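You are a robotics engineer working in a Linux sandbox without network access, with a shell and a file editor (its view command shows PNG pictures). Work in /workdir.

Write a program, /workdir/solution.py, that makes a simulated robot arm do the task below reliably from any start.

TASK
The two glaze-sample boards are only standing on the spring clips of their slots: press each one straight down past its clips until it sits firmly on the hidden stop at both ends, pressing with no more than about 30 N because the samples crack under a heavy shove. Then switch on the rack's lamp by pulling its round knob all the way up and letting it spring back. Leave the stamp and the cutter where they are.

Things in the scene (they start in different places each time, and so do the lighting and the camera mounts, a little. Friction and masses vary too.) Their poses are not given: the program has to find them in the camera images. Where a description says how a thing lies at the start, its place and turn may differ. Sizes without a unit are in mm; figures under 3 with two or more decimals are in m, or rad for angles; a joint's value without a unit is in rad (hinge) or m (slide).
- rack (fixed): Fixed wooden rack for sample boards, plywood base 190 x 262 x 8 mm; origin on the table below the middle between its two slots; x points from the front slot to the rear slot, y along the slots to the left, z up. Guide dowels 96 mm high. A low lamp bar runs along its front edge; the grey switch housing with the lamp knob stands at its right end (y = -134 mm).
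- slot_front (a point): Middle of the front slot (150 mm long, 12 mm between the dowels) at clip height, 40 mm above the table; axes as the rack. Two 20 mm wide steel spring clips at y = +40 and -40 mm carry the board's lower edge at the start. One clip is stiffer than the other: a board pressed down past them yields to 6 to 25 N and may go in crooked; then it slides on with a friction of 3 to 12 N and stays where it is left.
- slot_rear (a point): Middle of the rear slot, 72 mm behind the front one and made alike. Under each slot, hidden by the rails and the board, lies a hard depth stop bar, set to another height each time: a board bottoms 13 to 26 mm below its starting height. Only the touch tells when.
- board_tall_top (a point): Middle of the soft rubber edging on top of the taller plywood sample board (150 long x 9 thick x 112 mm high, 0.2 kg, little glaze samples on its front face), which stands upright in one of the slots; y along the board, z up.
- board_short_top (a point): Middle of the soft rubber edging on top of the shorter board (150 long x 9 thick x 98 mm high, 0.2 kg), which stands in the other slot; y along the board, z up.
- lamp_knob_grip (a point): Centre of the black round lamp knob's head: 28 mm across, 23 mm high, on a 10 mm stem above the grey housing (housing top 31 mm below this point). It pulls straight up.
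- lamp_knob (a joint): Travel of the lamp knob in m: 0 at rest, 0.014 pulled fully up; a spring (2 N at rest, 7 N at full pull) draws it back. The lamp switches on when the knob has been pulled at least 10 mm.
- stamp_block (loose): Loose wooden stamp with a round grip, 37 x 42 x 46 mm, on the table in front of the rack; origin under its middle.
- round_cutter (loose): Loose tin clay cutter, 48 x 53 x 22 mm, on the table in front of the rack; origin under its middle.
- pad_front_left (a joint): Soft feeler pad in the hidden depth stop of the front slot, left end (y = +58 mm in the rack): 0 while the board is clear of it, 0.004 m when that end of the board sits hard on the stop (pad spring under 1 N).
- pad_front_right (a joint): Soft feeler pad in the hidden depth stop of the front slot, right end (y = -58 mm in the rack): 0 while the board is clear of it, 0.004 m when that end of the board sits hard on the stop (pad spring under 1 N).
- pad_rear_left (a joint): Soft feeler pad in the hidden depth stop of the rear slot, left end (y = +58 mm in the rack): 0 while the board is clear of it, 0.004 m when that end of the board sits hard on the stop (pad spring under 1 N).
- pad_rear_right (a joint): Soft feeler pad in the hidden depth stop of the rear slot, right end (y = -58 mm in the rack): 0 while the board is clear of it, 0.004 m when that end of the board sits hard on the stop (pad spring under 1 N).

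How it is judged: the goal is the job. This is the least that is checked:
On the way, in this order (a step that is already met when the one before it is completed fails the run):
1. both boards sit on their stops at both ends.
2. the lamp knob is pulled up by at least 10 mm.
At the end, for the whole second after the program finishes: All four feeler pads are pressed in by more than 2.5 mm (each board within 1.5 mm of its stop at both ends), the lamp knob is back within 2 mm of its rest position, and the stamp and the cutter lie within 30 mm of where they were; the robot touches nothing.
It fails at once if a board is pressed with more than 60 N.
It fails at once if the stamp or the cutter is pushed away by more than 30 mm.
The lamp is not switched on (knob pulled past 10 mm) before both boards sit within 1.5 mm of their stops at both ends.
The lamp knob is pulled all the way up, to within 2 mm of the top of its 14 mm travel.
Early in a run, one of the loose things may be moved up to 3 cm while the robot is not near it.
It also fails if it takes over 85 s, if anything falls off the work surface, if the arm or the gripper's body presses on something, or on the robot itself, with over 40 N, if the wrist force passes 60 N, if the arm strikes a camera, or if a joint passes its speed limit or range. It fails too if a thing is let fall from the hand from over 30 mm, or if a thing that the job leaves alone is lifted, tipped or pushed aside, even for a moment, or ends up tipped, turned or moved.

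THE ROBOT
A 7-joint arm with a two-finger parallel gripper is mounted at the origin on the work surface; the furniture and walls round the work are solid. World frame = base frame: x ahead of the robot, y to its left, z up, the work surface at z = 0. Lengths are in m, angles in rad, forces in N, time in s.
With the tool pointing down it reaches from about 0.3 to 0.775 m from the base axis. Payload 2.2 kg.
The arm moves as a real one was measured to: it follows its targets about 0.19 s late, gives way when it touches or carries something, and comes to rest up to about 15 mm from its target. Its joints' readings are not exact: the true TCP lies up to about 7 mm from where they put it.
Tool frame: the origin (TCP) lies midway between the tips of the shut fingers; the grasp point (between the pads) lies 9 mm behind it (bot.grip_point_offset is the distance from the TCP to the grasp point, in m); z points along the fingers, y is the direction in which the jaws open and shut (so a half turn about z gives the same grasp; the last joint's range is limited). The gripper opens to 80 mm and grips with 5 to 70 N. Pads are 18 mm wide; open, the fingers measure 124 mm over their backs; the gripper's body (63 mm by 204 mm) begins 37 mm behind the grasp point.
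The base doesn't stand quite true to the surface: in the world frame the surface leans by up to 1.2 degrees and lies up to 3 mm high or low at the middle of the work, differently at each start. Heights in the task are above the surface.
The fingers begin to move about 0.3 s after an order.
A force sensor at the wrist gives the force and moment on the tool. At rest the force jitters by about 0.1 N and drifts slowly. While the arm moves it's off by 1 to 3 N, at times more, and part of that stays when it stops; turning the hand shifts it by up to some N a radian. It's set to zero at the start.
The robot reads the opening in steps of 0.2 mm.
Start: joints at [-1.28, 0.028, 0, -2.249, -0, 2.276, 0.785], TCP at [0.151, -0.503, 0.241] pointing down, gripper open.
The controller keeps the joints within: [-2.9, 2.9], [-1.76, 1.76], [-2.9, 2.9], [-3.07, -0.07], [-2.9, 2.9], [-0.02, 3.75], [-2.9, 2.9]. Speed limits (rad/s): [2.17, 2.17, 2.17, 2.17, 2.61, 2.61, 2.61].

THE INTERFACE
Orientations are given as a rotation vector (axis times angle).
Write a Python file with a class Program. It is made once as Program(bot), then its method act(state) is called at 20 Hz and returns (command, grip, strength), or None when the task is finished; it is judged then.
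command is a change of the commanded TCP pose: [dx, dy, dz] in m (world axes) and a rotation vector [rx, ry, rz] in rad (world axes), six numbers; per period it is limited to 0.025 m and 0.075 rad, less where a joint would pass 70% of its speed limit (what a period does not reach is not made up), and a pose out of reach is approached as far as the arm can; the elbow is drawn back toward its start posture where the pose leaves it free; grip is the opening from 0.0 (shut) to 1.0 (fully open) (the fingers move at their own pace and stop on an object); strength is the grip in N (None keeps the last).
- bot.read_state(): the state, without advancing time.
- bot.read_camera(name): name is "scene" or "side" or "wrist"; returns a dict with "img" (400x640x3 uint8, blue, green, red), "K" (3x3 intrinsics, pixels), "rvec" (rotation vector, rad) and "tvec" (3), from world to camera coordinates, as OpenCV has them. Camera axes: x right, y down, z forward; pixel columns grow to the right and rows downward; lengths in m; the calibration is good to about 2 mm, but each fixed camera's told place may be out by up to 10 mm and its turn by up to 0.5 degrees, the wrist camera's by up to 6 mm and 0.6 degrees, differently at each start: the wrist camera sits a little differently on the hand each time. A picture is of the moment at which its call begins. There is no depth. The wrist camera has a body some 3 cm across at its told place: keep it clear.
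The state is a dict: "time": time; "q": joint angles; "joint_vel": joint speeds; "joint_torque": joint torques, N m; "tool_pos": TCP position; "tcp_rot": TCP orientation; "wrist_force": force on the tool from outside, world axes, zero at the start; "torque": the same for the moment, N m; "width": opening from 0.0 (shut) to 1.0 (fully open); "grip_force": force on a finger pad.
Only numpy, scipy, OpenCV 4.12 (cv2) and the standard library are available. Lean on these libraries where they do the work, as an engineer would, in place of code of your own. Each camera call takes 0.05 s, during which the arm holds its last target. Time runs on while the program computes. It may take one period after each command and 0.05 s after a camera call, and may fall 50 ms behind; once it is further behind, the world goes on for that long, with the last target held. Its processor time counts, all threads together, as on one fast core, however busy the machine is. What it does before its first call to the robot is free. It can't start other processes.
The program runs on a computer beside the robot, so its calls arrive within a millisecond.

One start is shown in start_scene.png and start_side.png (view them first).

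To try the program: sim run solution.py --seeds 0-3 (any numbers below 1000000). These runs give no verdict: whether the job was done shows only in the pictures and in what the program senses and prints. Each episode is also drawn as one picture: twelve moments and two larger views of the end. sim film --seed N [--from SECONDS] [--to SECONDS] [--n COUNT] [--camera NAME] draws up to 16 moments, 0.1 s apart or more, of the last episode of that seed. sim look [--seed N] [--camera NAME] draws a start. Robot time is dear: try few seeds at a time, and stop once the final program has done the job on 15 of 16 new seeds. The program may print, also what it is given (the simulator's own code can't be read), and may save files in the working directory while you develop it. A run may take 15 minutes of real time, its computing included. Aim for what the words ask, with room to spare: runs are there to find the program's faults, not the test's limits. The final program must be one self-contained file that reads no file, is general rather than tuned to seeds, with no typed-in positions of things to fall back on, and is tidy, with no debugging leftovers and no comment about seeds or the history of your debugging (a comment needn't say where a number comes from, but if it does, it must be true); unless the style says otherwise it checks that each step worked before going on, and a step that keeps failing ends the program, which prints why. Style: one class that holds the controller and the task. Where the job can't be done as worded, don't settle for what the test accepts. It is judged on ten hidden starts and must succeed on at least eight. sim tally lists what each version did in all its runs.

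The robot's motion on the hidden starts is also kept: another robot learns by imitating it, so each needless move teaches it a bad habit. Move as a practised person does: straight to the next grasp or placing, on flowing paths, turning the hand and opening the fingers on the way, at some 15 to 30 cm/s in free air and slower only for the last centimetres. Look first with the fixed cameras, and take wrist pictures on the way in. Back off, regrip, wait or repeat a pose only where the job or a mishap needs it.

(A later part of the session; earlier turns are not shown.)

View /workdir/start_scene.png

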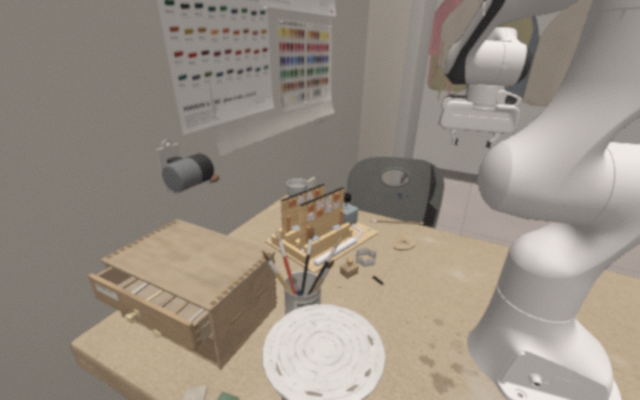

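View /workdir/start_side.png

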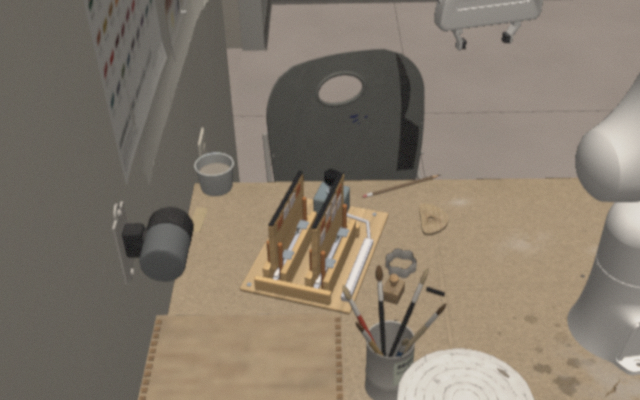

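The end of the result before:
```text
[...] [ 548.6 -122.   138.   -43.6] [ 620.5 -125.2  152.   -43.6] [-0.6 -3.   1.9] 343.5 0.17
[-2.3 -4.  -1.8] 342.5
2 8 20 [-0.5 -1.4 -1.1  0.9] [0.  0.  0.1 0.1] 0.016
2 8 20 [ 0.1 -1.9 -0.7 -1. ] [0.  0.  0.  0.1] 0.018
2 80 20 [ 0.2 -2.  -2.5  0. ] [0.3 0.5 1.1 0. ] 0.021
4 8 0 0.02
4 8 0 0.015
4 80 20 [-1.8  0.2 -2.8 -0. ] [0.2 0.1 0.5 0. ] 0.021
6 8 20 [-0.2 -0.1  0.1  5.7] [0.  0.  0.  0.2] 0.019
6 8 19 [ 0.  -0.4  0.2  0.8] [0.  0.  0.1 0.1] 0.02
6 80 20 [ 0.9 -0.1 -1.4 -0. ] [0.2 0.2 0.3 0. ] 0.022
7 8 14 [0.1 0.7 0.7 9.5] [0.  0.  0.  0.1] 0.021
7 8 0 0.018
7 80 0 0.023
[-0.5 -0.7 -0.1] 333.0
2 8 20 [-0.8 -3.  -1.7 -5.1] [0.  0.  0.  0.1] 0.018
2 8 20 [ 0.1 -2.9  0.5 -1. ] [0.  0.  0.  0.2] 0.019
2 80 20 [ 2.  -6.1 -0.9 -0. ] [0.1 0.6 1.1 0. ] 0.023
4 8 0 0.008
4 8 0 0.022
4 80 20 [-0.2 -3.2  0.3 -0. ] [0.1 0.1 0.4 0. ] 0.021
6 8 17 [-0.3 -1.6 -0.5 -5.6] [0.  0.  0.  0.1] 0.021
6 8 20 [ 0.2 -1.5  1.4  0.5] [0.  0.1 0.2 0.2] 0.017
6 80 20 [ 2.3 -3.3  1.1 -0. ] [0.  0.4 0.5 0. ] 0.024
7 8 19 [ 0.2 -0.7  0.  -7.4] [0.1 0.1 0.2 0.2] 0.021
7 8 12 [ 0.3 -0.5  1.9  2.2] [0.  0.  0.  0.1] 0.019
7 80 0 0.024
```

```bash
cd /workdir; cat > devtail.py <<'E'


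import pickle, time as _t
_Base = Program
class Program(_Base):
    def __init__(s, bot):
        super().__init__(bot); s.log=[]; s.pics=[]; s.fits=[]
        outer=s
        class Spy:
            def read_camera(_, n):
                c=bot.read_camera(n); outer.pics.append((n,outer.state,c)); return c
        s.real=bot; s.bot=Spy()
    def _fit_outline(s,p,c,g,height_doubt):
        r=super()._fit_outline(p,c,g,height_doubt)
        s.fits.append((s.state['time'],len(s.pics)-1,len(c),g.copy(),None if r is None else r.copy(),s.pos.copy())); return r
    def act(s, st):
        r=super().act(st)
        g=s.script; names=[]
        while g is not None and getattr(g,'gi_frame',None): names.append(g.gi_code.co_name); g=g.gi_yieldfrom
        if r is not None: s.log.append(dict(st=st,ref=s.ref.copy(),yaw=s.yaw,trim=s.trim.copy(),load=s.load.copy(),w=s._wrench(),ph=names[-1],cmd=r[0],op=s.opening))
        else:
            end={n:s.real.read_camera(n) for n in ('side','scene','wrist')}
            tag='%d'%(_t.time()*1e6%1e11); print('TAG',tag)
            pickle.dump(dict(log=s.log,pics=s.pics,fits=s.fits,things=s.things,end=end,shift=s.mount_shift),open('/workdir/data/r_%s.pkl'%tag,'wb'))
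        return r
E
cat > dev.sh <<'E'
cat solution.py devtail.py > dev.py; sim run dev.py --seeds $1 | tee last.txt
awk '/^seed [0-9]+: /{s=$2; sub(":","",s)} /TAG/{print "mv data/r_"$2".pkl data/s_"s".pkl"}' last.txt | sh
E
cat > show.py <<'E'
import pickle,sys,numpy as np
from scipy.spatial.transform import Rotation as Rot
np.set_printoptions(precision=1,suppress=True,linewidth=220)
d=pickle.load(open(f'data/s_{sys.argv[1]}.pkl','rb')); a=d['things']['front'][3]; A=Rot.from_euler('z',a).as_matrix(); o=d['things']['front'][:3]*[1,1,0]
for t,i,n,g,r,p in d['fits']: print('fit',round(t,2),n,(p-o)@A*1e3,(g[:3]-o)@A*1e3,None if r is None else ((r[:3]-o)@A*1e3,np.degrees(r[3]-a).round(1)))
for l in d['log'][::int(sys.argv[2])]:
    st=l['st']; e=np.degrees((Rot.from_rotvec(st['tcp_rot'])*Rot.from_euler('xz',[np.pi,l['yaw']]).inv()).as_rotvec()@A)
    print('%.2f %-8s'%(st['time'],l['ph'][1:]),(l['ref']-o)@A*1e3,(st['tool_pos']-o)@A*1e3,e,'F',l['w'][:3]@A,'M',(l['w'][3:]@A*100).round(),'L',(l['load'][:3]@A*1e3).round(),'%.0f %.0f'%(st['width']*80,st['grip_force']))
E
sh dev.sh 0; python3 show.py 0 2
```

```text
seed 0: ran (18.46 s, 0.06 s of it while the program computed)
  peaks (forces smoothed over 0.04 s; joint_speed as a share of its limit): {'wrist_N': 26.23, 'joint_speed': 0.44}
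  printed:
    Trouble seating the front board: the wrist camera does not find it
    The front board sank 18.4 mm and holds 25.5 N.
    The rear board sank 17.0 mm and holds 24.7 N.
    The knob rose 14.5 mm and holds 13.8 N.
    Done: both boards are seated and the lamp knob was pulled and let go.
    TAG 18133632297
seed 0 drawn, picture: /workdir/pics/film_29_0.png
1 run
fit 2.31 8 [-26.2  -8.7 233.4] [  0.8  -3.7 152. ] (array([ -0.3,  -0.7, 146.6]), np.float64(-0.1))
fit 2.31 8 [-26.2  -8.7 233.4] [ 72.8  -3.6 138. ] None
fit 2.46 8 [-22.1   3.8 211.2] [ -2.2   2.3 138. ] (array([  0.1,  -0.4, 146.8]), np.float64(-0.1))
fit 2.46 8 [-22.1   3.8 211.2] [ 69.8   2.4 152. ] None
fit 2.61 8 [-18.4   7.8 189.8] [ -2.2  -0.7 138. ] (array([  0.1,   0.1, 147.1]), np.float64(-0.0))
fit 2.61 8 [-18.4   7.8 189.8] [ 69.8  -0.6 152. ] None
fit 2.71 8 [-17.2   9.2 177.9] [  2.9 -11.9 152. ] None
fit 2.71 8 [-17.2   9.2 177.9] [ 74.9 -14.4 138. ] None
fit 2.86 8 [-16.4  10.4 169.3] [ -5.2   2.3 138. ] (array([  0.1,   0.6, 147.5]), np.float64(0.1))
fit 2.86 8 [-16.4  10.4 169.3] [ 66.8   2.4 152. ] None
fit 3.01 8 [-14.6  11.1 169.3] [  1.1   1.5 152. ] (array([  0. ,   0.7, 147.5]), np.float64(0.2))
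fit 3.01 8 [-14.6  11.1 169.3] [ 73.   4. 138.] None
fit 4.01 8 [ -7.4  11.3 210. ] [  1.    4.5 152. ] (array([  0. ,   0. , 146.9]), np.float64(0.0))
fit 4.01 8 [ -7.4  11.3 210. ] [ 72.9   7.  138. ] (array([ 72.4,   2.9, 162. ]), np.float64(-0.2))
fit 8.41 8 [ 44.2   0.8 191.3] [ 72.4   2.9 162. ] (array([ 71.7,   2.5, 161.8]), np.float64(0.1))
fit 12.56 80 [  53.8 -112.7  168.9] [  35.9 -132.8   99.7] (array([  33.9, -133. ,   97.8]), np.float64(0.0))
fit 16.96 80 [  37.3 -131.1  166.3] [  33.9 -133.    97.8] (array([  33.7, -132.8,   98.2]), np.float64(0.0))
0.00 travel   [-141.2 -463.4  238.9] [-141.6 -464.8  238.9] [ 0.2  0.2 -0. ] F [0. 0. 0.] M [-0. -0. -1.] L [0. 0. 0.] 80 0
0.26 travel   [-137.2 -448.9  239.3] [-141.6 -464.8  238.9] [ 0.2  0.2 -0. ] F [0.  0.1 0.1] M [ 0.  0. -1.] L [0. 0. 0.] 80 0
0.36 travel   [-132.9 -433.   240.3] [-141.3 -463.9  238.3] [0.3 0.2 0.1] F [-0.8 -0.5  0.7] M [ -0. -11.  -1.] L [0. 0. 0.] 80 0
0.46 travel   [-126.9 -411.4  242.2] [-138.9 -457.9  236. ] [ 0.6  0.4 -0.3] F [-0.5 -1.1  0. ] M [ 7. -4.  0.] L [0. 0. 0.] 80 0
0.56 travel   [-119.9 -385.5  245.2] [-133.6 -445.5  234.2] [ 0.8  0.7 -1.7] F [-1.2 -0.6 -1. ] M [ -1. -18.   0.] L [0. 0. 0.] 80 0
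0.66 travel   [-112.8 -359.7  248.5] [-125.9 -426.6  234.3] [ 0.9  0.9 -3.6] F [-0.9 -0.8 -0.2] M [  4. -14.  -1.] L [0. 0. 0.] 80 0
0.76 travel   [-105.7 -333.9  252. ] [-116.7 -402.6  236.7] [ 0.8  1.1 -5.3] F [-1.4 -2.4  0.7] M [ 37. -28.  -1.] L [0. 0. 0.] 80 0
0.86 travel   [ -98.7 -308.1  255.6] [-107.7 -376.1  240.6] [ 0.4  1.1 -6.8] F [ 1.1 -1.3 -0.2] M [22. 16. -0.] L [0. 0. 0.] 80 0
0.96 travel   [ -91.6 -282.2  259.1] [ -99.4 -349.   245. ] [ 0.1  0.9 -8.2] F [-0.6 -1.3 -0.4] M [ 23. -14.   1.] L [0. 0. 0.] 80 0
1.06 travel   [ -84.5 -256.4  262.3] [ -91.8 -322.4  249.2] [-0.3  0.7 -9.8] F [-0.6  0.6  0. ] M [ -9. -11.   1.] L [0. 0. 0.] 80 0
1.16 travel   [ -77.4 -230.5  265.2] [ -84.6 -295.8  252.9] [ -0.5   0.4 -10.9] F [ 0.1  0.3 -0.1] M [-3.  3. -1.] L [0. 0. 0.] 80 0
1.26 travel   [ -70.3 -204.6  267.6] [ -77.9 -269.3  256.3] [ -0.6   0.3 -11.5] F [-0.9 -0.3 -0.2] M [  7. -15.  -2.] L [0. 0. 0.] 80 0
1.36 travel   [ -63.2 -178.6  269.4] [ -71.5 -243.   259.5] [ -0.7   0.1 -11.6] F [-1.1  1.5 -1. ] M [-26. -19.   2.] L [0. 0. 0.] 80 0
1.46 travel   [ -56.1 -152.5  270.4] [ -65.  -216.8  262.4] [ -0.7   0.  -11.3] F [-0.2 -0.5 -0.7] M [11. -4. -1.] L [0. 0. 0.] 80 0
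1.56 travel   [ -49.  -126.5  270.2] [ -58.4 -190.6  264.8] [ -0.7  -0.1 -10.6] F [-1.4 -0.1  0.3] M [  1. -22.  -0.] L [0. 0. 0.] 80 0
1.66 travel   [ -41.9 -100.5  268.4] [ -51.8 -164.2  266.4] [-0.7 -0.2 -9.6] F [ 0.  -0.3  0.9] M [8. 4. 2.] L [0. 0. 0.] 80 0
1.76 travel   [-34.8 -74.8 264.6] [ -46.  -137.7  266.5] [-0.7 -0.2 -8.2] F [-0.7  0.1 -0.9] M [ -0. -12.  -0.] L [0. 0. 0.] 80 0
1.86 travel   [-27.9 -49.6 257.6] [ -42.1 -111.4  265.8] [-0.8 -0.2 -6.5] F [ 1.2 -0.9 -0.2] M [17. 20.  2.] L [0. 0. 0.] 80 0
1.96 travel   [-21.5 -26.2 246.2] [-39.7 -85.5 264.4] [-0.9 -0.  -4. ] F [ 0.7 -0.8  0. ] M [17. 18.  1.] L [0. 0. 0.] 80 0
2.06 travel   [-16.6  -8.3 231. ] [-37.1 -61.  260.9] [-1.   0.1 -1.4] F [-0.5 -0.1  0.7] M [ 6. -4.  1.] L [0. 0. 0.] 80 0
2.16 travel   [-13.6   2.8 214.1] [-32.6 -37.6 253.5] [-0.9 -0.1 -0.1] F [-1.2 -0.1  0.4] M [  8. -19.   0.] L [0. 0. 0.] 80 0
2.31 travel   [-11.6  10.  190.7] [-26.2  -8.7 233.4] [-0.2 -0.2  0.4] F [-0.7  1.6  1.1] M [-12. -15.  -1.] L [0. 0. 0.] 80 0
2.46 travel   [-11.3  11.3 174.9] [-22.1   3.8 211.2] [0.2 0.2 0.4] F [-0.5  0.1 -0.1] M [  4. -11.   2.] L [0. 0. 0.] 80 0
2.61 travel   [-11.3  11.3 173. ] [-18.4   7.8 189.8] [0.3 0.4 0.3] F [-0.3 -0.5 -0.5] M [ 9. -8.  1.] L [0. 0. 0.] 80 0
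2.76 travel   [-11.3  11.3 173. ] [-17.    9.8 173.7] [0.5 0.8 0.2] F [-0.3  0.6 -1.3] M [-10.  -4.   1.] L [0. 0. 0.] 80 0
2.91 travel   [-11.3  11.3 173. ] [-15.9  10.7 168.7] [0.5 0.8 0.2] F [-0.3 -0.5 -0.4] M [ 9. -4.  0.] L [0. 0. 0.] 80 0
3.06 travel   [-11.3  11.3 171.4] [-13.9  11.4 169.9] [0.4 0.6 0.1] F [-0.3 -0.2  0.2] M [ 3. -7.  0.] L [0. 0. 3.] 80 0
3.16 travel   [-11.6  11.3 178.9] [-12.6  11.9 170.9] [0.3 0.4 0.1] F [-0.6 -0.4 -0.4] M [ 8. -8.  0.] L [0. 0. 2.] 80 0
3.26 travel   [-12.6  11.4 191.8] [-11.5  12.3 171.9] [0.3 0.3 0.1] F [-0.5 -0.2 -0.1] M [ 3. -5.  0.] L [0. 0. 1.] 80 0
3.36 travel   [-13.5  11.4 202.7] [ -9.2  12.6 173.9] [ 0.3 -0.   0.1] F [-0.6 -0.8 -1. ] M [13. -5.  2.] L [0. 0. 0.] 80 0
3.46 travel   [-13.8  11.4 209.8] [ -6.7  12.6 179.2] [ 0.2 -0.4  0.1] F [-0.5 -0.1 -0.6] M [ 7. -7.  0.] L [0. 0. 0.] 80 0
3.56 travel   [-13.9  11.4 212. ] [ -5.6  12.1 187.8] [-0.  -0.6  0.1] F [ 0.3 -0.9 -0.8] M [16.  8.  1.] L [0. 0. 0.] 80 0
3.66 rise     [-13.9  11.4 212. ] [ -5.7  11.5 197.3] [-0.3 -0.7  0.1] F [-0.7 -0.7 -0.4] M [12. -8.  3.] L [0. 0. 0.] 80 0
3.76 rise     [-13.9  11.4 212. ] [ -6.6  11.1 205. ] [-0.6 -0.9  0.2] F [-0.3 -0.3  0.5] M [8. 1. 1.] L [0. 0. 0.] 80 0
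3.86 travel   [-13.7  11.4 210.6] [ -7.1  11.2 209.1] [-0.7 -1.   0.2] F [-0.5 -0.3  0.3] M [ 9. -3.  2.] L [0. 0. 3.] 80 0
4.01 travel   [-12.3  10.5 225.5] [ -7.4  11.3 210. ] [-0.6 -1.   0.2] F [-0.6 -0.1 -0.1] M [ 6. -5.  2.] L [0. 0. 1.] 80 0
4.11 travel   [ -9.6   8.2 241.9] [ -7.6  11.1 210.1] [-0.6 -1.   0.2] F [-0.4 -0.1 -0.8] M [ 7. -4.  0.] L [0. 0. 1.] 80 0
4.21 travel   [ -5.1   4.5 263.9] [ -7.7  10.1 214.4] [-0.7 -0.6  0.1] F [-0.3 -0.1 -1.3] M [7. 3. 2.] L [0. 0. 0.] 80 0
4.31 travel   [ -1.6   1.5 242.5] [ -5.5   8.  226.9] [-0.9 -0.4 -0.2] F [-0.7  0.  -1.7] M [ 4. -6.  1.] L [0. 0. 0.] 80 0
4.41 travel   [ -0.7   0.7 222.8] [ -1.    5.  244.2] [-1.  -0.7 -0.6] F [-1.1  0.3  2.2] M [ -2. -17.   1.] L [0. 0. 0.] 80 0
4.51 travel   [ -0.3   0.3 206.5] [  1.5   2.1 249.3] [-0.9 -1.1 -0.7] F [ 0.4 -0.3  1.7] M [11. -2.  1.] L [0. 0. 0.] 80 0
4.61 travel   [ -0.1   0.1 193.7] [ -0.6   0.3 240.4] [-0.8 -0.5 -0.8] F [-0.4 -0.1  1.2] M [2. 0. 1.] L [0. 0. 0.] 80 0
4.71 travel   [ -0.1   0.1 184.8] [ -1.9   0.1 224.5] [-0.6 -0.1 -0.9] F [-0.6 -1.2  0.7] M [21. -7.  0.] L [0. 0. 0.] 80 0
4.81 descend  [ -0.    0.  179.8] [ -2.7   0.5 207.2] [-0.3  0.3 -0.8] F [ 0.  -0.  -1.1] M [ 1. -0. -0.] L [0. 0. 0.] 80 0
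4.91 descend  [ -0.    0.  175.8] [ -2.8   1.1 192.7] [ 0.   0.6 -0.8] F [0.5 0.7 0. ] M [-13.   9.   0.] L [0. 0. 0.] 80 0
5.01 descend  [ -0.    0.  171.8] [ -2.2   1.4 182.8] [ 0.2  0.8 -0.7] F [0.1 0.  0. ] M [-2.  1. -0.] L [0. 0. 0.] 80 0
5.11 descend  [ -0.    0.  167.8] [ -1.1   1.5 176.8] [ 0.4  0.7 -0.6] F [-0.6 -0.2 -0.1] M [  3. -11.   0.] L [0. 0. 0.] 80 0
5.21 descend  [ -0.    0.  163.8] [ -0.    1.6 172.9] [ 0.5  0.6 -0.5] F [ 0.  -0.1  0.4] M [ 1.  1. -0.] L [0. 0. 0.] 80 0
5.31 descend  [ -0.    0.  159.8] [  0.6   1.5 169.6] [ 0.5  0.4 -0.4] F [0.2 0.2 0. ] M [-5.  3.  1.] L [0. 0. 0.] 80 0
5.41 descend  [ -0.    0.  155.8] [  0.7   1.2 166.4] [ 0.4  0.2 -0.2] F [-0.6  0.6 -0.1] M [-11. -12.  -1.] L [0. 0. 0.] 80 0
5.51 descend  [ -0.    0.  151.8] [  0.6   0.8 162.7] [ 0.3  0.1 -0.1] F [ 0.1 -0.2  0. ] M [5. 2. 0.] L [0. 0. 0.] 80 0
5.61 descend  [ -0.    0.  147.8] [  0.3   0.4 158.8] [ 0.2 -0.   0.1] F [ 0.1  0.2 -0. ] M [-3.  2.  2.] L [0. 0. 0.] 80 0
5.71 descend  [ -0.    0.  143.8] [  0.    0.1 154.6] [ 0.2 -0.   0.3] F [ 0.5 -0.5  0.1] M [ 8.  9. -0.] L [0. 0. 0.] 80 0
5.81 descend  [ -0.    0.  139.8] [ -0.1  -0.2 150.3] [ 0.1 -0.1  0.4] F [ 0.2  0.  -0.1] M [-1.  5. -0.] L [0. 0. 0.] 80 0
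5.91 press    [ -0.    0.  137.8] [  0.1  -0.4 146.3] [ 0.1 -0.1  0.5] F [ 0.5 -0.7  8.9] M [ 6. 15. -5.] L [ 0. -0. -2.] 80 5
6.01 press    [ -0.    0.  137.8] [  1.8  -0.4 146.2] [ 0.1 -0.5  0.5] F [-0.4  0.2  5.7] M [ 4.  6. -6.] L [-0.  0. -7.] 80 3
6.11 press    [ -0.    0.  137.8] [  2.4  -0.3 146.1] [ 0.1 -0.7  0.5] F [-2.7 -0.   9.5] M [  9.  17. -11.] L [ -2.   0. -12.] 80 5
6.21 press    [ -0.    0.  137.8] [  2.4  -0.3 145.9] [ 0.1 -0.8  0.5] F [-3.8 -0.3 13.7] M [ 13.  20. -14.] L [ -4.   0. -17.] 80 7
6.31 press    [ -0.    0.  137.8] [  2.2  -0.3 145.2] [ 0.1 -0.9  0.5] F [-2.  -0.3 10.5] M [ 14.  10. -19.] L [ -5.   0. -22.] 80 5
6.41 press    [ -0.    0.  137.8] [  0.6  -0.3 140. ] [ 0.1 -0.8  0.6] F [-0.5 -0.   3.6] M [ 6.  7. -4.] L [ -6.   0. -27.] 80 1
6.51 press    [ -0.    0.  137.8] [ -1.7  -0.4 129.5] [ 0.2 -0.5  0.7] F [ 1.  -0.7  3.8] M [ 21. -26.  -9.] L [ -5.  -0. -32.] 80 2
6.61 press    [ -0.    0.  137.8] [  1.3  -0.3 128.3] [ 0.2 -1.1  0.7] F [-2.3  0.  14.4] M [  2.  11. -13.] L [ -6.   0. -37.] 80 7
6.71 press    [ -0.    0.  137.8] [  1.2  -0.3 128.2] [ 0.2 -1.1  0.7] F [-2.5  0.  16.6] M [  8.  14. -15.] L [ -7.   0. -40.] 80 8
6.81 press    [ -0.    0.  137.8] [  1.2  -0.3 128.2] [ 0.2 -1.1  0.7] F [-2.8 -0.1 18.7] M [ 19.  19. -17.] L [ -9.   0. -42.] 80 10
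6.91 press    [ -0.    0.  137.8] [  1.3  -0.3 128.1] [ 0.2 -1.1  0.7] F [-3.4  0.  20.7] M [ 21.  18. -20.] L [-11.   0. -44.] 80 10
7.01 press    [ -0.    0.  137.8] [  1.3  -0.3 128.1] [ 0.1 -1.1  0.7] F [-3.2 -0.1 21.8] M [ 27.  20. -21.] L [-12.   0. -46.] 80 11
7.11 press    [ -0.    0.  137.8] [  1.3  -0.3 128. ] [ 0.1 -1.1  0.7] F [-3.3  0.  23.3] M [ 27.  18. -22.] L [-14.   0. -47.] 80 12
7.21 press    [ -0.    0.  137.8] [  1.2  -0.3 128. ] [ 0.1 -1.1  0.7] F [-3.  -0.  24.2] M [ 30.  19. -23.] L [-15.   0. -47.] 80 12
7.31 press    [ -0.    0.  137.8] [  1.2  -0.3 128. ] [ 0.1 -1.1  0.7] F [-2.7  0.1 24.8] M [ 29.  20. -23.] L [-17.   1. -47.] 80 13
7.41 travel   [ -0.   0. 128.] [  1.2  -0.3 128. ] [ 0.1 -1.1  0.7] F [-2.5 -0.2 25.5] M [ 25.  16. -17.] L [-15.   1. -33.] 80 13
7.51 travel   [ -0.   0. 128.] [  1.1  -0.3 127.9] [ 0.2 -1.1  0.6] F [-2.3 -0.2 25.9] M [14. 17. -1.] L [-11.   0. -24.] 80 13
7.61 travel   [ -0.   0. 128.] [  1.2  -0.3 128.1] [ 0.2 -1.1  0.6] F [-1.2  0.  20. ] M [19. 13. -5.] L [ -7.   0. -14.] 80 10
7.71 travel   [  0.1   0.  132.5] [  1.3  -0.3 128.3] [ 0.1 -1.1  0.7] F [-1.   0.1 14.5] M [32. 10. -9.] L [-2.  0. -5.] 80 7
7.81 travel   [  1.2   0.  142.9] [  1.5  -0.3 128.5] [ 0.1 -1.1  0.7] F [-0.9  0.1  7.6] M [33. 12.  1.] L [0. 0. 0.] 80 4
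7.91 travel   [  5.7   0.2 158.7] [  1.8  -0.2 128.9] [ 0.1 -1.2  0.7] F [-0.5  0.3 -0.3] M [-4. -1.  3.] L [0. 0. 0.] 80 0
8.01 travel   [ 17.7   0.7 177.7] [  2.8  -0.2 131.4] [ 0.  -1.1  0.8] F [-0.6 -0.4 -1.7] M [ 9. -1.  0.] L [0. 0. 0.] 80 0
8.11 travel   [ 34.6   1.4 190.4] [  6.6  -0.3 140.5] [-0.1 -0.9  0.8] F [-0.9 -0.3 -1.3] M [ 5. -7.  0.] L [0. 0. 0.] 80 0
8.21 travel   [ 51.5   2.  195.1] [ 15.8  -0.1 157.2] [-0.2 -1.   0.7] F [-2.3  0.1 -0.4] M [ -1. -31.   0.] L [0. 0. 0.] 80 0
8.31 travel   [ 65.    2.6 192.6] [ 29.7   0.4 176.3] [-0.3 -1.4  0.6] F [-0.2 -0.6  0.2] M [9. 2. 2.] L [0. 0. 0.] 80 0
8.41 travel   [ 71.4   2.7 185.1] [ 44.2   0.8 191.3] [-0.3 -1.8  0.4] F [ 0.3 -0.3  1.2] M [7. 7. 1.] L [0. 0. 0.] 80 0
8.56 descend  [ 71.9   2.6 179.6] [ 61.1   1.3 197.4] [-0.2 -2.2  0.1] F [ 0.3 -0.1  0. ] M [-1.  5.  1.] L [0. 0. 0.] 80 0
8.66 descend  [ 71.8   2.5 175.6] [ 66.2   1.5 190.9] [-0.1 -1.7  0. ] F [ 0.3 -0.7 -1.2] M [13.  5.  0.] L [0. 0. 0.] 80 0
8.76 descend  [ 71.7   2.5 171.6] [ 67.8   1.5 181.6] [-0.2 -0.9 -0. ] F [ 0.3  1.3 -0.4] M [-23.   6.  -1.] L [0. 0. 0.] 80 0
8.86 descend  [ 71.7   2.5 168.4] [ 68.8   1.7 173.7] [-0.2 -0.2 -0. ] F [-0.6 -0.3 -0.8] M [  5. -12.   0.] L [0. 0. 0.] 80 0
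8.96 descend  [ 71.7   2.5 166. ] [ 69.9   1.9 168.1] [-0.2  0.3 -0. ] F [-0.2 -0.7 -0.1] M [12. -3. -2.] L [0. 0. 0.] 80 0
9.06 descend  [ 71.7   2.5 162. ] [ 71.    2.2 164.7] [-0.2  0.5 -0. ] F [-0.5 -0.5  0. ] M [  9. -10.   1.] L [0. 0. 0.] 80 0
9.16 descend  [ 71.7   2.5 158. ] [ 71.8   2.3 163. ] [-0.2  0.6 -0. ] F [-0.   0.1  0.3] M [-0. -3. -0.] L [0. 0. 0.] 80 0
9.26 descend  [ 71.7   2.5 154. ] [ 71.9   2.3 161.6] [-0.2  0.7 -0. ] F [-0.1 -0.1  0.5] M [ 2. -5. -2.] L [0. 0. 0.] 80 0
9.36 press    [ 71.7   2.5 154. ] [ 72.5   2.5 161. ] [-0.2  0.6 -0. ] F [-0.1 -0.1  2.1] M [ 5. -5. -1.] L [-0.  0. -5.] 80 1
9.46 press    [ 71.7   2.5 154. ] [ 73.7   2.5 160.8] [-0.2  0.3 -0. ] F [-0.3 -0.3  4.8] M [28. -5. -1.] L [ -1.  -0. -10.] 80 2
9.56 press    [ 71.7   2.5 154. ] [ 75.2   2.7 160.6] [-0.2 -0.  -0. ] F [-2.1 -0.2  8.4] M [21. 10.  1.] L [ -2.  -0. -15.] 80 4
9.66 press    [ 71.7   2.5 154. ] [ 75.5   2.7 160.6] [-0.2 -0.1 -0. ] F [-2.8 -0.8 10.7] M [20. 16.  2.] L [ -4.  -0. -20.] 80 5
9.76 press    [ 71.7   2.5 154. ] [ 76.2   2.7 160.4] [-0.1 -0.4 -0. ] F [-2.9 -0.6 13.7] M [13. 18.  2.] L [ -6.  -1. -25.] 80 7
9.86 press    [ 71.7   2.5 154. ] [ 76.8   2.7 160.2] [-0.1 -0.7 -0. ] F [-4.6 -0.8 19.2] M [ 9. 21.  4.] L [ -8.  -1. -28.] 80 10
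9.96 press    [ 71.7   2.5 154. ] [ 77.    2.7 160. ] [-0.1 -0.8 -0. ] F [-5.3 -0.7 22.5] M [-1. 30. -1.] L [-12.  -2. -29.] 80 11
10.06 press    [ 71.7   2.5 154. ] [ 76.8   2.7 160. ] [-0.1 -1.  -0. ] F [-3.9 -0.1 22.5] M [-13.  24.   1.] L [-15.  -2. -32.] 80 11
10.16 press    [ 71.7   2.5 154. ] [ 76.5   2.8 159.9] [-0.1 -1.2  0. ] F [-2.8  0.2 23.1] M [-24.  19.  -4.] L [-17.  -2. -34.] 80 12
10.26 press    [ 71.7   2.5 154. ] [ 76.2   2.8 159.9] [-0.1 -1.4  0. ] F [-2.2 -0.1 24.3] M [-28.  14.  -5.] L [-19.  -2. -35.] 80 12
10.36 press    [ 71.7   2.5 154. ] [ 74.3   2.7 158.4] [-0.1 -1.3  0. ] F [ 1.2  0.1 10.5] M [17. 11. -6.] L [-20.  -2. -38.] 80 4
10.46 press    [ 71.7   2.5 154. ] [ 69.3   2.4 147.8] [-0.1 -0.8  0.1] F [5.6 0.6 7.7] M [  3. -29.   2.] L [-18.  -2. -43.] 80 4
10.56 press    [ 71.7   2.5 154. ] [ 71.2   2.2 144.2] [-0.  -1.2  0.1] F [-0.  -0.1 17.7] M [66. -3.  0.] L [-17.  -1. -43.] 80 9
10.66 press    [ 71.7   2.5 154. ] [ 71.2   2.2 144.2] [-0.  -1.2  0.1] F [ 0.4 -0.6 17.9] M [59.  2. -2.] L [-17.  -2. -47.] 80 9
10.76 press    [ 71.7   2.5 154. ] [ 71.2   2.2 144.2] [ 0.1 -1.2  0.1] F [ 0.1 -0.5 19.5] M [14. -1. -8.] L [-17.  -2. -50.] 80 10
10.86 press    [ 71.7   2.5 154. ] [ 71.2   2.1 144.1] [ 0.2 -1.1  0.1] F [ 0.2  0.1 21.3] M [-35.   1. -15.] L [-17.  -2. -51.] 80 11
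10.96 press    [ 71.7   2.5 154. ] [ 71.3   2.1 144.1] [ 0.2 -1.1  0.1] F [ 0.1  0.2 21.7] M [-48.   3. -16.] L [-16.  -2. -53.] 80 11
11.06 press    [ 71.7   2.5 154. ] [ 71.8   2.1 144.1] [ 0.2 -1.2  0.1] F [-0.2  0.1 22.9] M [-48.   6. -13.] L [-17.  -1. -54.] 80 11
11.16 press    [ 71.7   2.5 154. ] [ 72.1   2.1 144. ] [ 0.2 -1.2  0.1] F [-2.3 -0.2 24.7] M [-47.  10. -14.] L [-18.  -1. -54.] 80 12
11.26 press    [ 71.7   2.5 154. ] [ 72.1   2.1 144. ] [ 0.2 -1.2  0.1] F [-2.  -0.3 24.7] M [-42.   9. -11.] L [-19.  -1. -54.] 80 12
11.36 press    [ 71.7   2.5 154. ] [ 72.1   2.1 144. ] [ 0.2 -1.2  0.1] F [-1.3 -0.3 24.5] M [-29.   3. -17.] L [-19.  -1. -55.] 80 12
11.46 travel   [ 71.7   2.5 144. ] [ 72.    2.1 144. ] [ 0.1 -1.1  0.1] F [-0.7 -0.4 24.8] M [-12.   7. -22.] L [-14.  -1. -34.] 80 12
11.56 travel   [ 71.7   2.5 144. ] [ 72.1   2.1 144.1] [ 0.1 -1.   0.2] F [-0.9 -0.4 20.4] M [  8.   5. -24.] L [-10.  -1. -23.] 80 10
11.66 travel   [ 71.7   2.4 145.5] [ 72.3   2.1 144.3] [ 0.1 -1.   0.2] F [-1.  -0.3 14.4] M [ 15.   4. -24.] L [ -5.  -0. -11.] 80 7
11.76 travel   [ 71.2   0.7 152.7] [ 72.5   2.1 144.6] [ 0.1 -0.9  0.2] F [-1.1 -0.2  8. ] M [ 16.   3. -19.] L [-0. -0. -0.] 80 4
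11.86 travel   [ 69.1  -7.2 163.3] [ 72.6   2.1 145. ] [ 0.1 -0.8 -0.2] F [-0.7 -0.1 -0. ] M [ 4. -6. -0.] L [0. 0. 0.] 80 0
11.96 travel   [ 64.9 -23.4 173.2] [ 74.1   1.4 147. ] [ 0.  -0.7 -1.9] F [ 0.3  0.6 -0.7] M [-5.  7. -2.] L [0. 0. 0.] 80 0
12.06 travel   [ 58.6 -47.2 179.6] [ 76.   -2.8 151.9] [-0.1 -0.6 -4.9] F [-0.1  1.5 -1. ] M [-16.  -4.  -2.] L [0. 0. 0.] 80 0
12.16 travel   [ 51.7 -73.2 180.4] [ 76.3 -13.7 159.9] [-0.3 -0.5 -7.8] F [ 0.1  1.7 -1.1] M [-15.   2.  -3.] L [0. 0. 0.] 80 0
12.26 travel   [ 45.5 -96.4 175.7] [ 75.4 -33.6 169. ] [-0.5 -0.6 -8.5] F [-0.4  2.6  0.5] M [-33. -10.  -3.] L [0. 0. 0.] 78 0
12.36 travel   [  40.8 -114.3  166.2] [ 71.3 -61.1 174.8] [-0.7 -0.7 -6.9] F [0.7 1.7 0.1] M [-28.   7.  -2.] L [0. 0. 0.] 69 0
12.46 travel   [  37.8 -125.7  153.8] [ 63.2 -89.8 174.6] [-0.8 -0.3 -4.3] F [-1.3 -0.5  1.9] M [ -0. -25.   2.] L [0. 0. 0.] 59 0
12.56 travel   [  35.8 -131.1  141. ] [  53.8 -112.7  168.9] [-0.8  0.4 -2. ] F [-0.6 -0.1  0.3] M [-12.  -9.   1.] L [0. 0. 0.] 53 0
12.71 travel   [  34.6 -132.9  126.7] [  43.3 -130.4  156.1] [-0.6  0.7 -0.5] F [-0.7 -2.1  0.4] M [24. -5.  0.] L [0. 0. 0.] 52 0
12.81 descend  [  34.1 -132.9  124.3] [  40.  -132.6  146.9] [-0.6  0.7 -0. ] F [0.1 0.5 0.3] M [-0. -1. -2.] L [0. 0. 0.] 52 0
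12.91 descend  [  34.  -133.   120.3] [  37.6 -132.4  135.9] [-0.5  0.6  0.2] F [ 0.2  0.1 -0.9] M [-1.  4. -1.] L [0. 0. 0.] 52 0
13.01 descend  [  33.9 -133.   116.3] [  36.  -132.1  127. ] [-0.4  0.7  0.3] F [ 0.6 -0.1 -0. ] M [ 5.  9. -0.] L [0. 0. 0.] 52 0
13.11 descend  [  33.9 -133.   112.3] [  35.3 -132.   120.8] [-0.4  0.6  0.4] F [-0.2  0.6 -0. ] M [-10.  -5.   1.] L [0. 0. 0.] 52 0
13.21 descend  [  33.9 -133.   108.3] [  35.  -131.9  116.2] [-0.3  0.4  0.3] F [ 0.1 -0.2  0.1] M [1. 1. 0.] L [0. 0. 0.] 52 0
13.31 descend  [  33.9 -133.   104.3] [  34.7 -132.   112.6] [-0.2  0.3  0.3] F [ 0.1 -0.1 -0.1] M [ 2.  1. -2.] L [0. 0. 0.] 52 0
13.41 descend  [  33.9 -133.   100.3] [  34.4 -132.4  109.4] [-0.1  0.1  0.2] F [-0.1  0.2  0. ] M [-2. -0. -1.] L [0. 0. 0.] 52 0
13.51 descend  [  33.9 -133.    96.3] [  34.1 -132.7  106.1] [-0.1  0.   0.1] F [-0.3  0.1  0.1] M [-3. -5.  1.] L [0. 0. 0.] 52 0
13.61 descend  [  33.9 -133.    92.8] [  33.9 -133.   102.6] [-0.1 -0.   0.1] F [ 0.2 -0.  -0.1] M [-1.  0.  1.] L [0. 0. 0.] 52 0
13.71 descend  [  33.9 -133.    92.8] [  33.7 -133.2   98.8] [-0. -0.  0.] F [ 0.1 -0.3 -0. ] M [ 5. -0.  1.] L [0. 0. 0.] 52 0
13.81 descend  [  33.9 -133.    92.8] [  33.4 -133.2   95.1] [-0. -0.  0.] F [ 0.  -0.4  0. ] M [ 5. -0.  1.] L [0. 0. 0.] 52 0
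13.91 grip     [  33.9 -133.    92.8] [  33.1 -133.1   92.7] [0. 0. 0.] F [ 0.  -0.2 -0. ] M [5. 1. 2.] L [ 0. -0.  0.] 52 0
14.01 grip     [  33.9 -133.    92.8] [  33.  -133.    91.8] [0.  0.1 0. ] F [-0.1 -0.1  0.1] M [ 2. -0.  3.] L [ 0. -0.  0.] 52 0
14.11 grip     [  33.9 -133.    92.8] [  33.  -132.9   91.8] [0.1 0.  0. ] F [0.  0.  0.1] M [-1. -0.  2.] L [ 0. -0.  0.] 52 0
14.21 grip     [  33.9 -133.    92.8] [  33.  -132.9   91.8] [0.1 0.  0. ] F [ 0.1 -0.   0.2] M [0. 1. 0.] L [ 1. -0.  0.] 50 0
14.31 grip     [  33.9 -133.    92.8] [  33.1 -132.9   91.8] [0.1 0.  0. ] F [ 0.  -0.   0.2] M [-0. -0.  1.] L [ 1. -0.  0.] 41 0
14.41 grip     [  33.9 -133.    92.8] [  33.1 -132.8   91.8] [0.1 0.  0. ] F [ 0.  -0.   0.2] M [ 3. -1.  2.] L [ 1. -0.  0.] 31 0
14.51 pull     [  33.9 -133.    92.8] [  33.  -132.1   91.8] [ 0.2  0.  -0. ] F [-3.6  5.   5.5] M [32. 12.  2.] L [-1.  1.  5.] 27 45
14.61 pull     [  33.9 -133.    92.8] [  33.  -132.    91.8] [ 0.2 -0.  -0. ] F [-3.5  0.8  3.3] M [-3. 13.  4.] L [-3.  1. 10.] 27 45
14.71 pull     [  33.9 -133.    92.8] [  33.  -132.    91.9] [ 0.2 -0.  -0. ] F [-1.8  0.2 -0.4] M [-12.   7.   4.] L [-3.  1. 15.] 27 45
14.81 pull     [  33.9 -133.    92.8] [  33. -132.   92.] [ 0.2 -0.  -0. ] F [-1.1  0.2 -2.5] M [-18.   5.   4.] L [-4.  1. 19.] 27 45
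14.91 pull     [  33.9 -133.    92.8] [  33. -132.   93.] [ 0.2 -0.1 -0. ] F [-1.6 -0.1 -3.4] M [-6.  3.  4.] L [-4.  1. 23.] 27 45
15.01 pull     [  33.9 -133.    92.8] [  33.1 -132.    95.1] [ 0.2 -0.3 -0. ] F [-1.5 -0.  -4. ] M [-6.  4.  5.] L [-5.  0. 27.] 27 45
15.11 pull     [  33.9 -133.    92.8] [  33.  -132.    97.9] [ 0.2 -0.4 -0. ] F [-0.9  0.4 -4.5] M [-15.   3.   5.] L [-5.  0. 31.] 27 45
15.21 pull     [  33.9 -133.    92.8] [  33.  -132.1  101. ] [ 0.2 -0.5 -0.1] F [-0.2 -0.  -5.7] M [-9.  4.  7.] L [-5.  0. 34.] 27 45
15.31 pull     [  33.9 -133.    92.8] [  33.  -132.1  103.8] [ 0.3 -0.5 -0.1] F [ 0.  -0.  -6.9] M [-13.   0.   7.] L [-5.  0. 36.] 27 45
15.41 pull     [  33.9 -133.    92.8] [  33.  -132.2  105.9] [ 0.3 -0.5 -0.1] F [ 0.7 -0.2 -7.2] M [-11.   5.   7.] L [-4. -0. 39.] 27 45
15.51 pull     [  33.9 -133.    92.8] [  32.9 -132.2  106.2] [ 0.3 -0.5 -0.1] F [  5.2  -0.6 -12.9] M [-20. -17.   7.] L [-2. -0. 37.] 27 45
15.61 let_go   [  33.9 -133.   106.2] [  32.9 -132.2  106.2] [ 0.3 -0.5 -0.1] F [  5.   -0.7 -13.8] M [-21. -16.   6.] L [-1. -1. 19.] 27 45
15.71 let_go   [  33.9 -133.   106.2] [  32.9 -132.2  106.2] [ 0.3 -0.5 -0.1] F [  4.6  -0.4 -13.7] M [-25. -13.   6.] L [-0. -0. 12.] 27 45
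15.81 let_go   [  33.9 -133.   106.2] [  32.8 -132.2  106.1] [ 0.3 -0.5 -0.1] F [ 4.  -0.7 -9.2] M [-21. -11.   7.] L [-0. -0.  8.] 27 45
15.91 let_go   [  33.9 -133.   106.2] [  32.8 -132.2  105.9] [ 0.4 -0.4 -0.1] F [ 4.  -0.5 -7.6] M [-28. -13.   8.] L [-0. -0.  5.] 27 45
16.01 let_go   [  33.9 -133.   106.2] [  33. -132.  106.] [ 0.4 -0.5 -0.1] F [ 0.2  0.  -0.1] M [-1.  3.  0.] L [-0. -0.  3.] 33 0
16.11 travel   [  33.8 -133.   110.5] [  33.1 -132.1  106. ] [ 0.4 -0.5 -0.1] F [ 0.2 -0.1 -0.2] M [0. 4. 1.] L [-0. -0.  3.] 42 0
16.21 travel   [  33.7 -132.8  121. ] [  33.1 -132.2  106. ] [ 0.4 -0.5 -0.1] F [ 0.1 -0.1 -0.3] M [ 0.  5. -0.] L [-0. -0.  2.] 50 0
16.31 travel   [  33.5 -132.5  136.6] [  33.5 -132.3  106.4] [ 0.4 -0.5 -0.1] F [ 0.1 -0.4 -0.6] M [4. 5. 1.] L [-0. -0.  1.] 52 0
16.41 travel   [  33.2 -132.2  150.1] [  35.3 -132.4  109.9] [ 0.4 -0.9 -0.1] F [-0.1 -0.7 -0.8] M [10. -4. -0.] L [0. 0. 0.] 52 0
16.51 travel   [  33.1 -132.   159.7] [  36.9 -132.3  118.8] [ 0.4 -1.  -0.1] F [ 0.2  0.4 -0.6] M [-10.   4.   2.] L [0. 0. 0.] 52 0
16.61 travel   [  33.1 -132.   165.4] [  38.1 -132.1  132.2] [ 0.5 -1.  -0.1] F [ 0.4 -0.2 -0.5] M [2. 8. 2.] L [0. 0. 0.] 52 0
16.71 rise     [  33.1 -132.   166. ] [  38.5 -131.7  146.4] [ 0.6 -1.1 -0.1] F [-0.1  0.4  0.2] M [-9. -2.  1.] L [0. 0. 0.] 52 0
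16.81 rise     [  33.1 -132.   166. ] [  37.8 -131.4  158. ] [ 0.6 -1.1 -0. ] F [0.3 0.2 0.9] M [-7.  8.  2.] L [0. 0. 0.] 52 0
16.91 rise     [  33.1 -132.   166. ] [  37.3 -131.1  164.9] [ 0.7 -1.2 -0. ] F [ 0.6 -0.1  0.4] M [-0. 14. -0.] L [0. 0. 0.] 52 0
```

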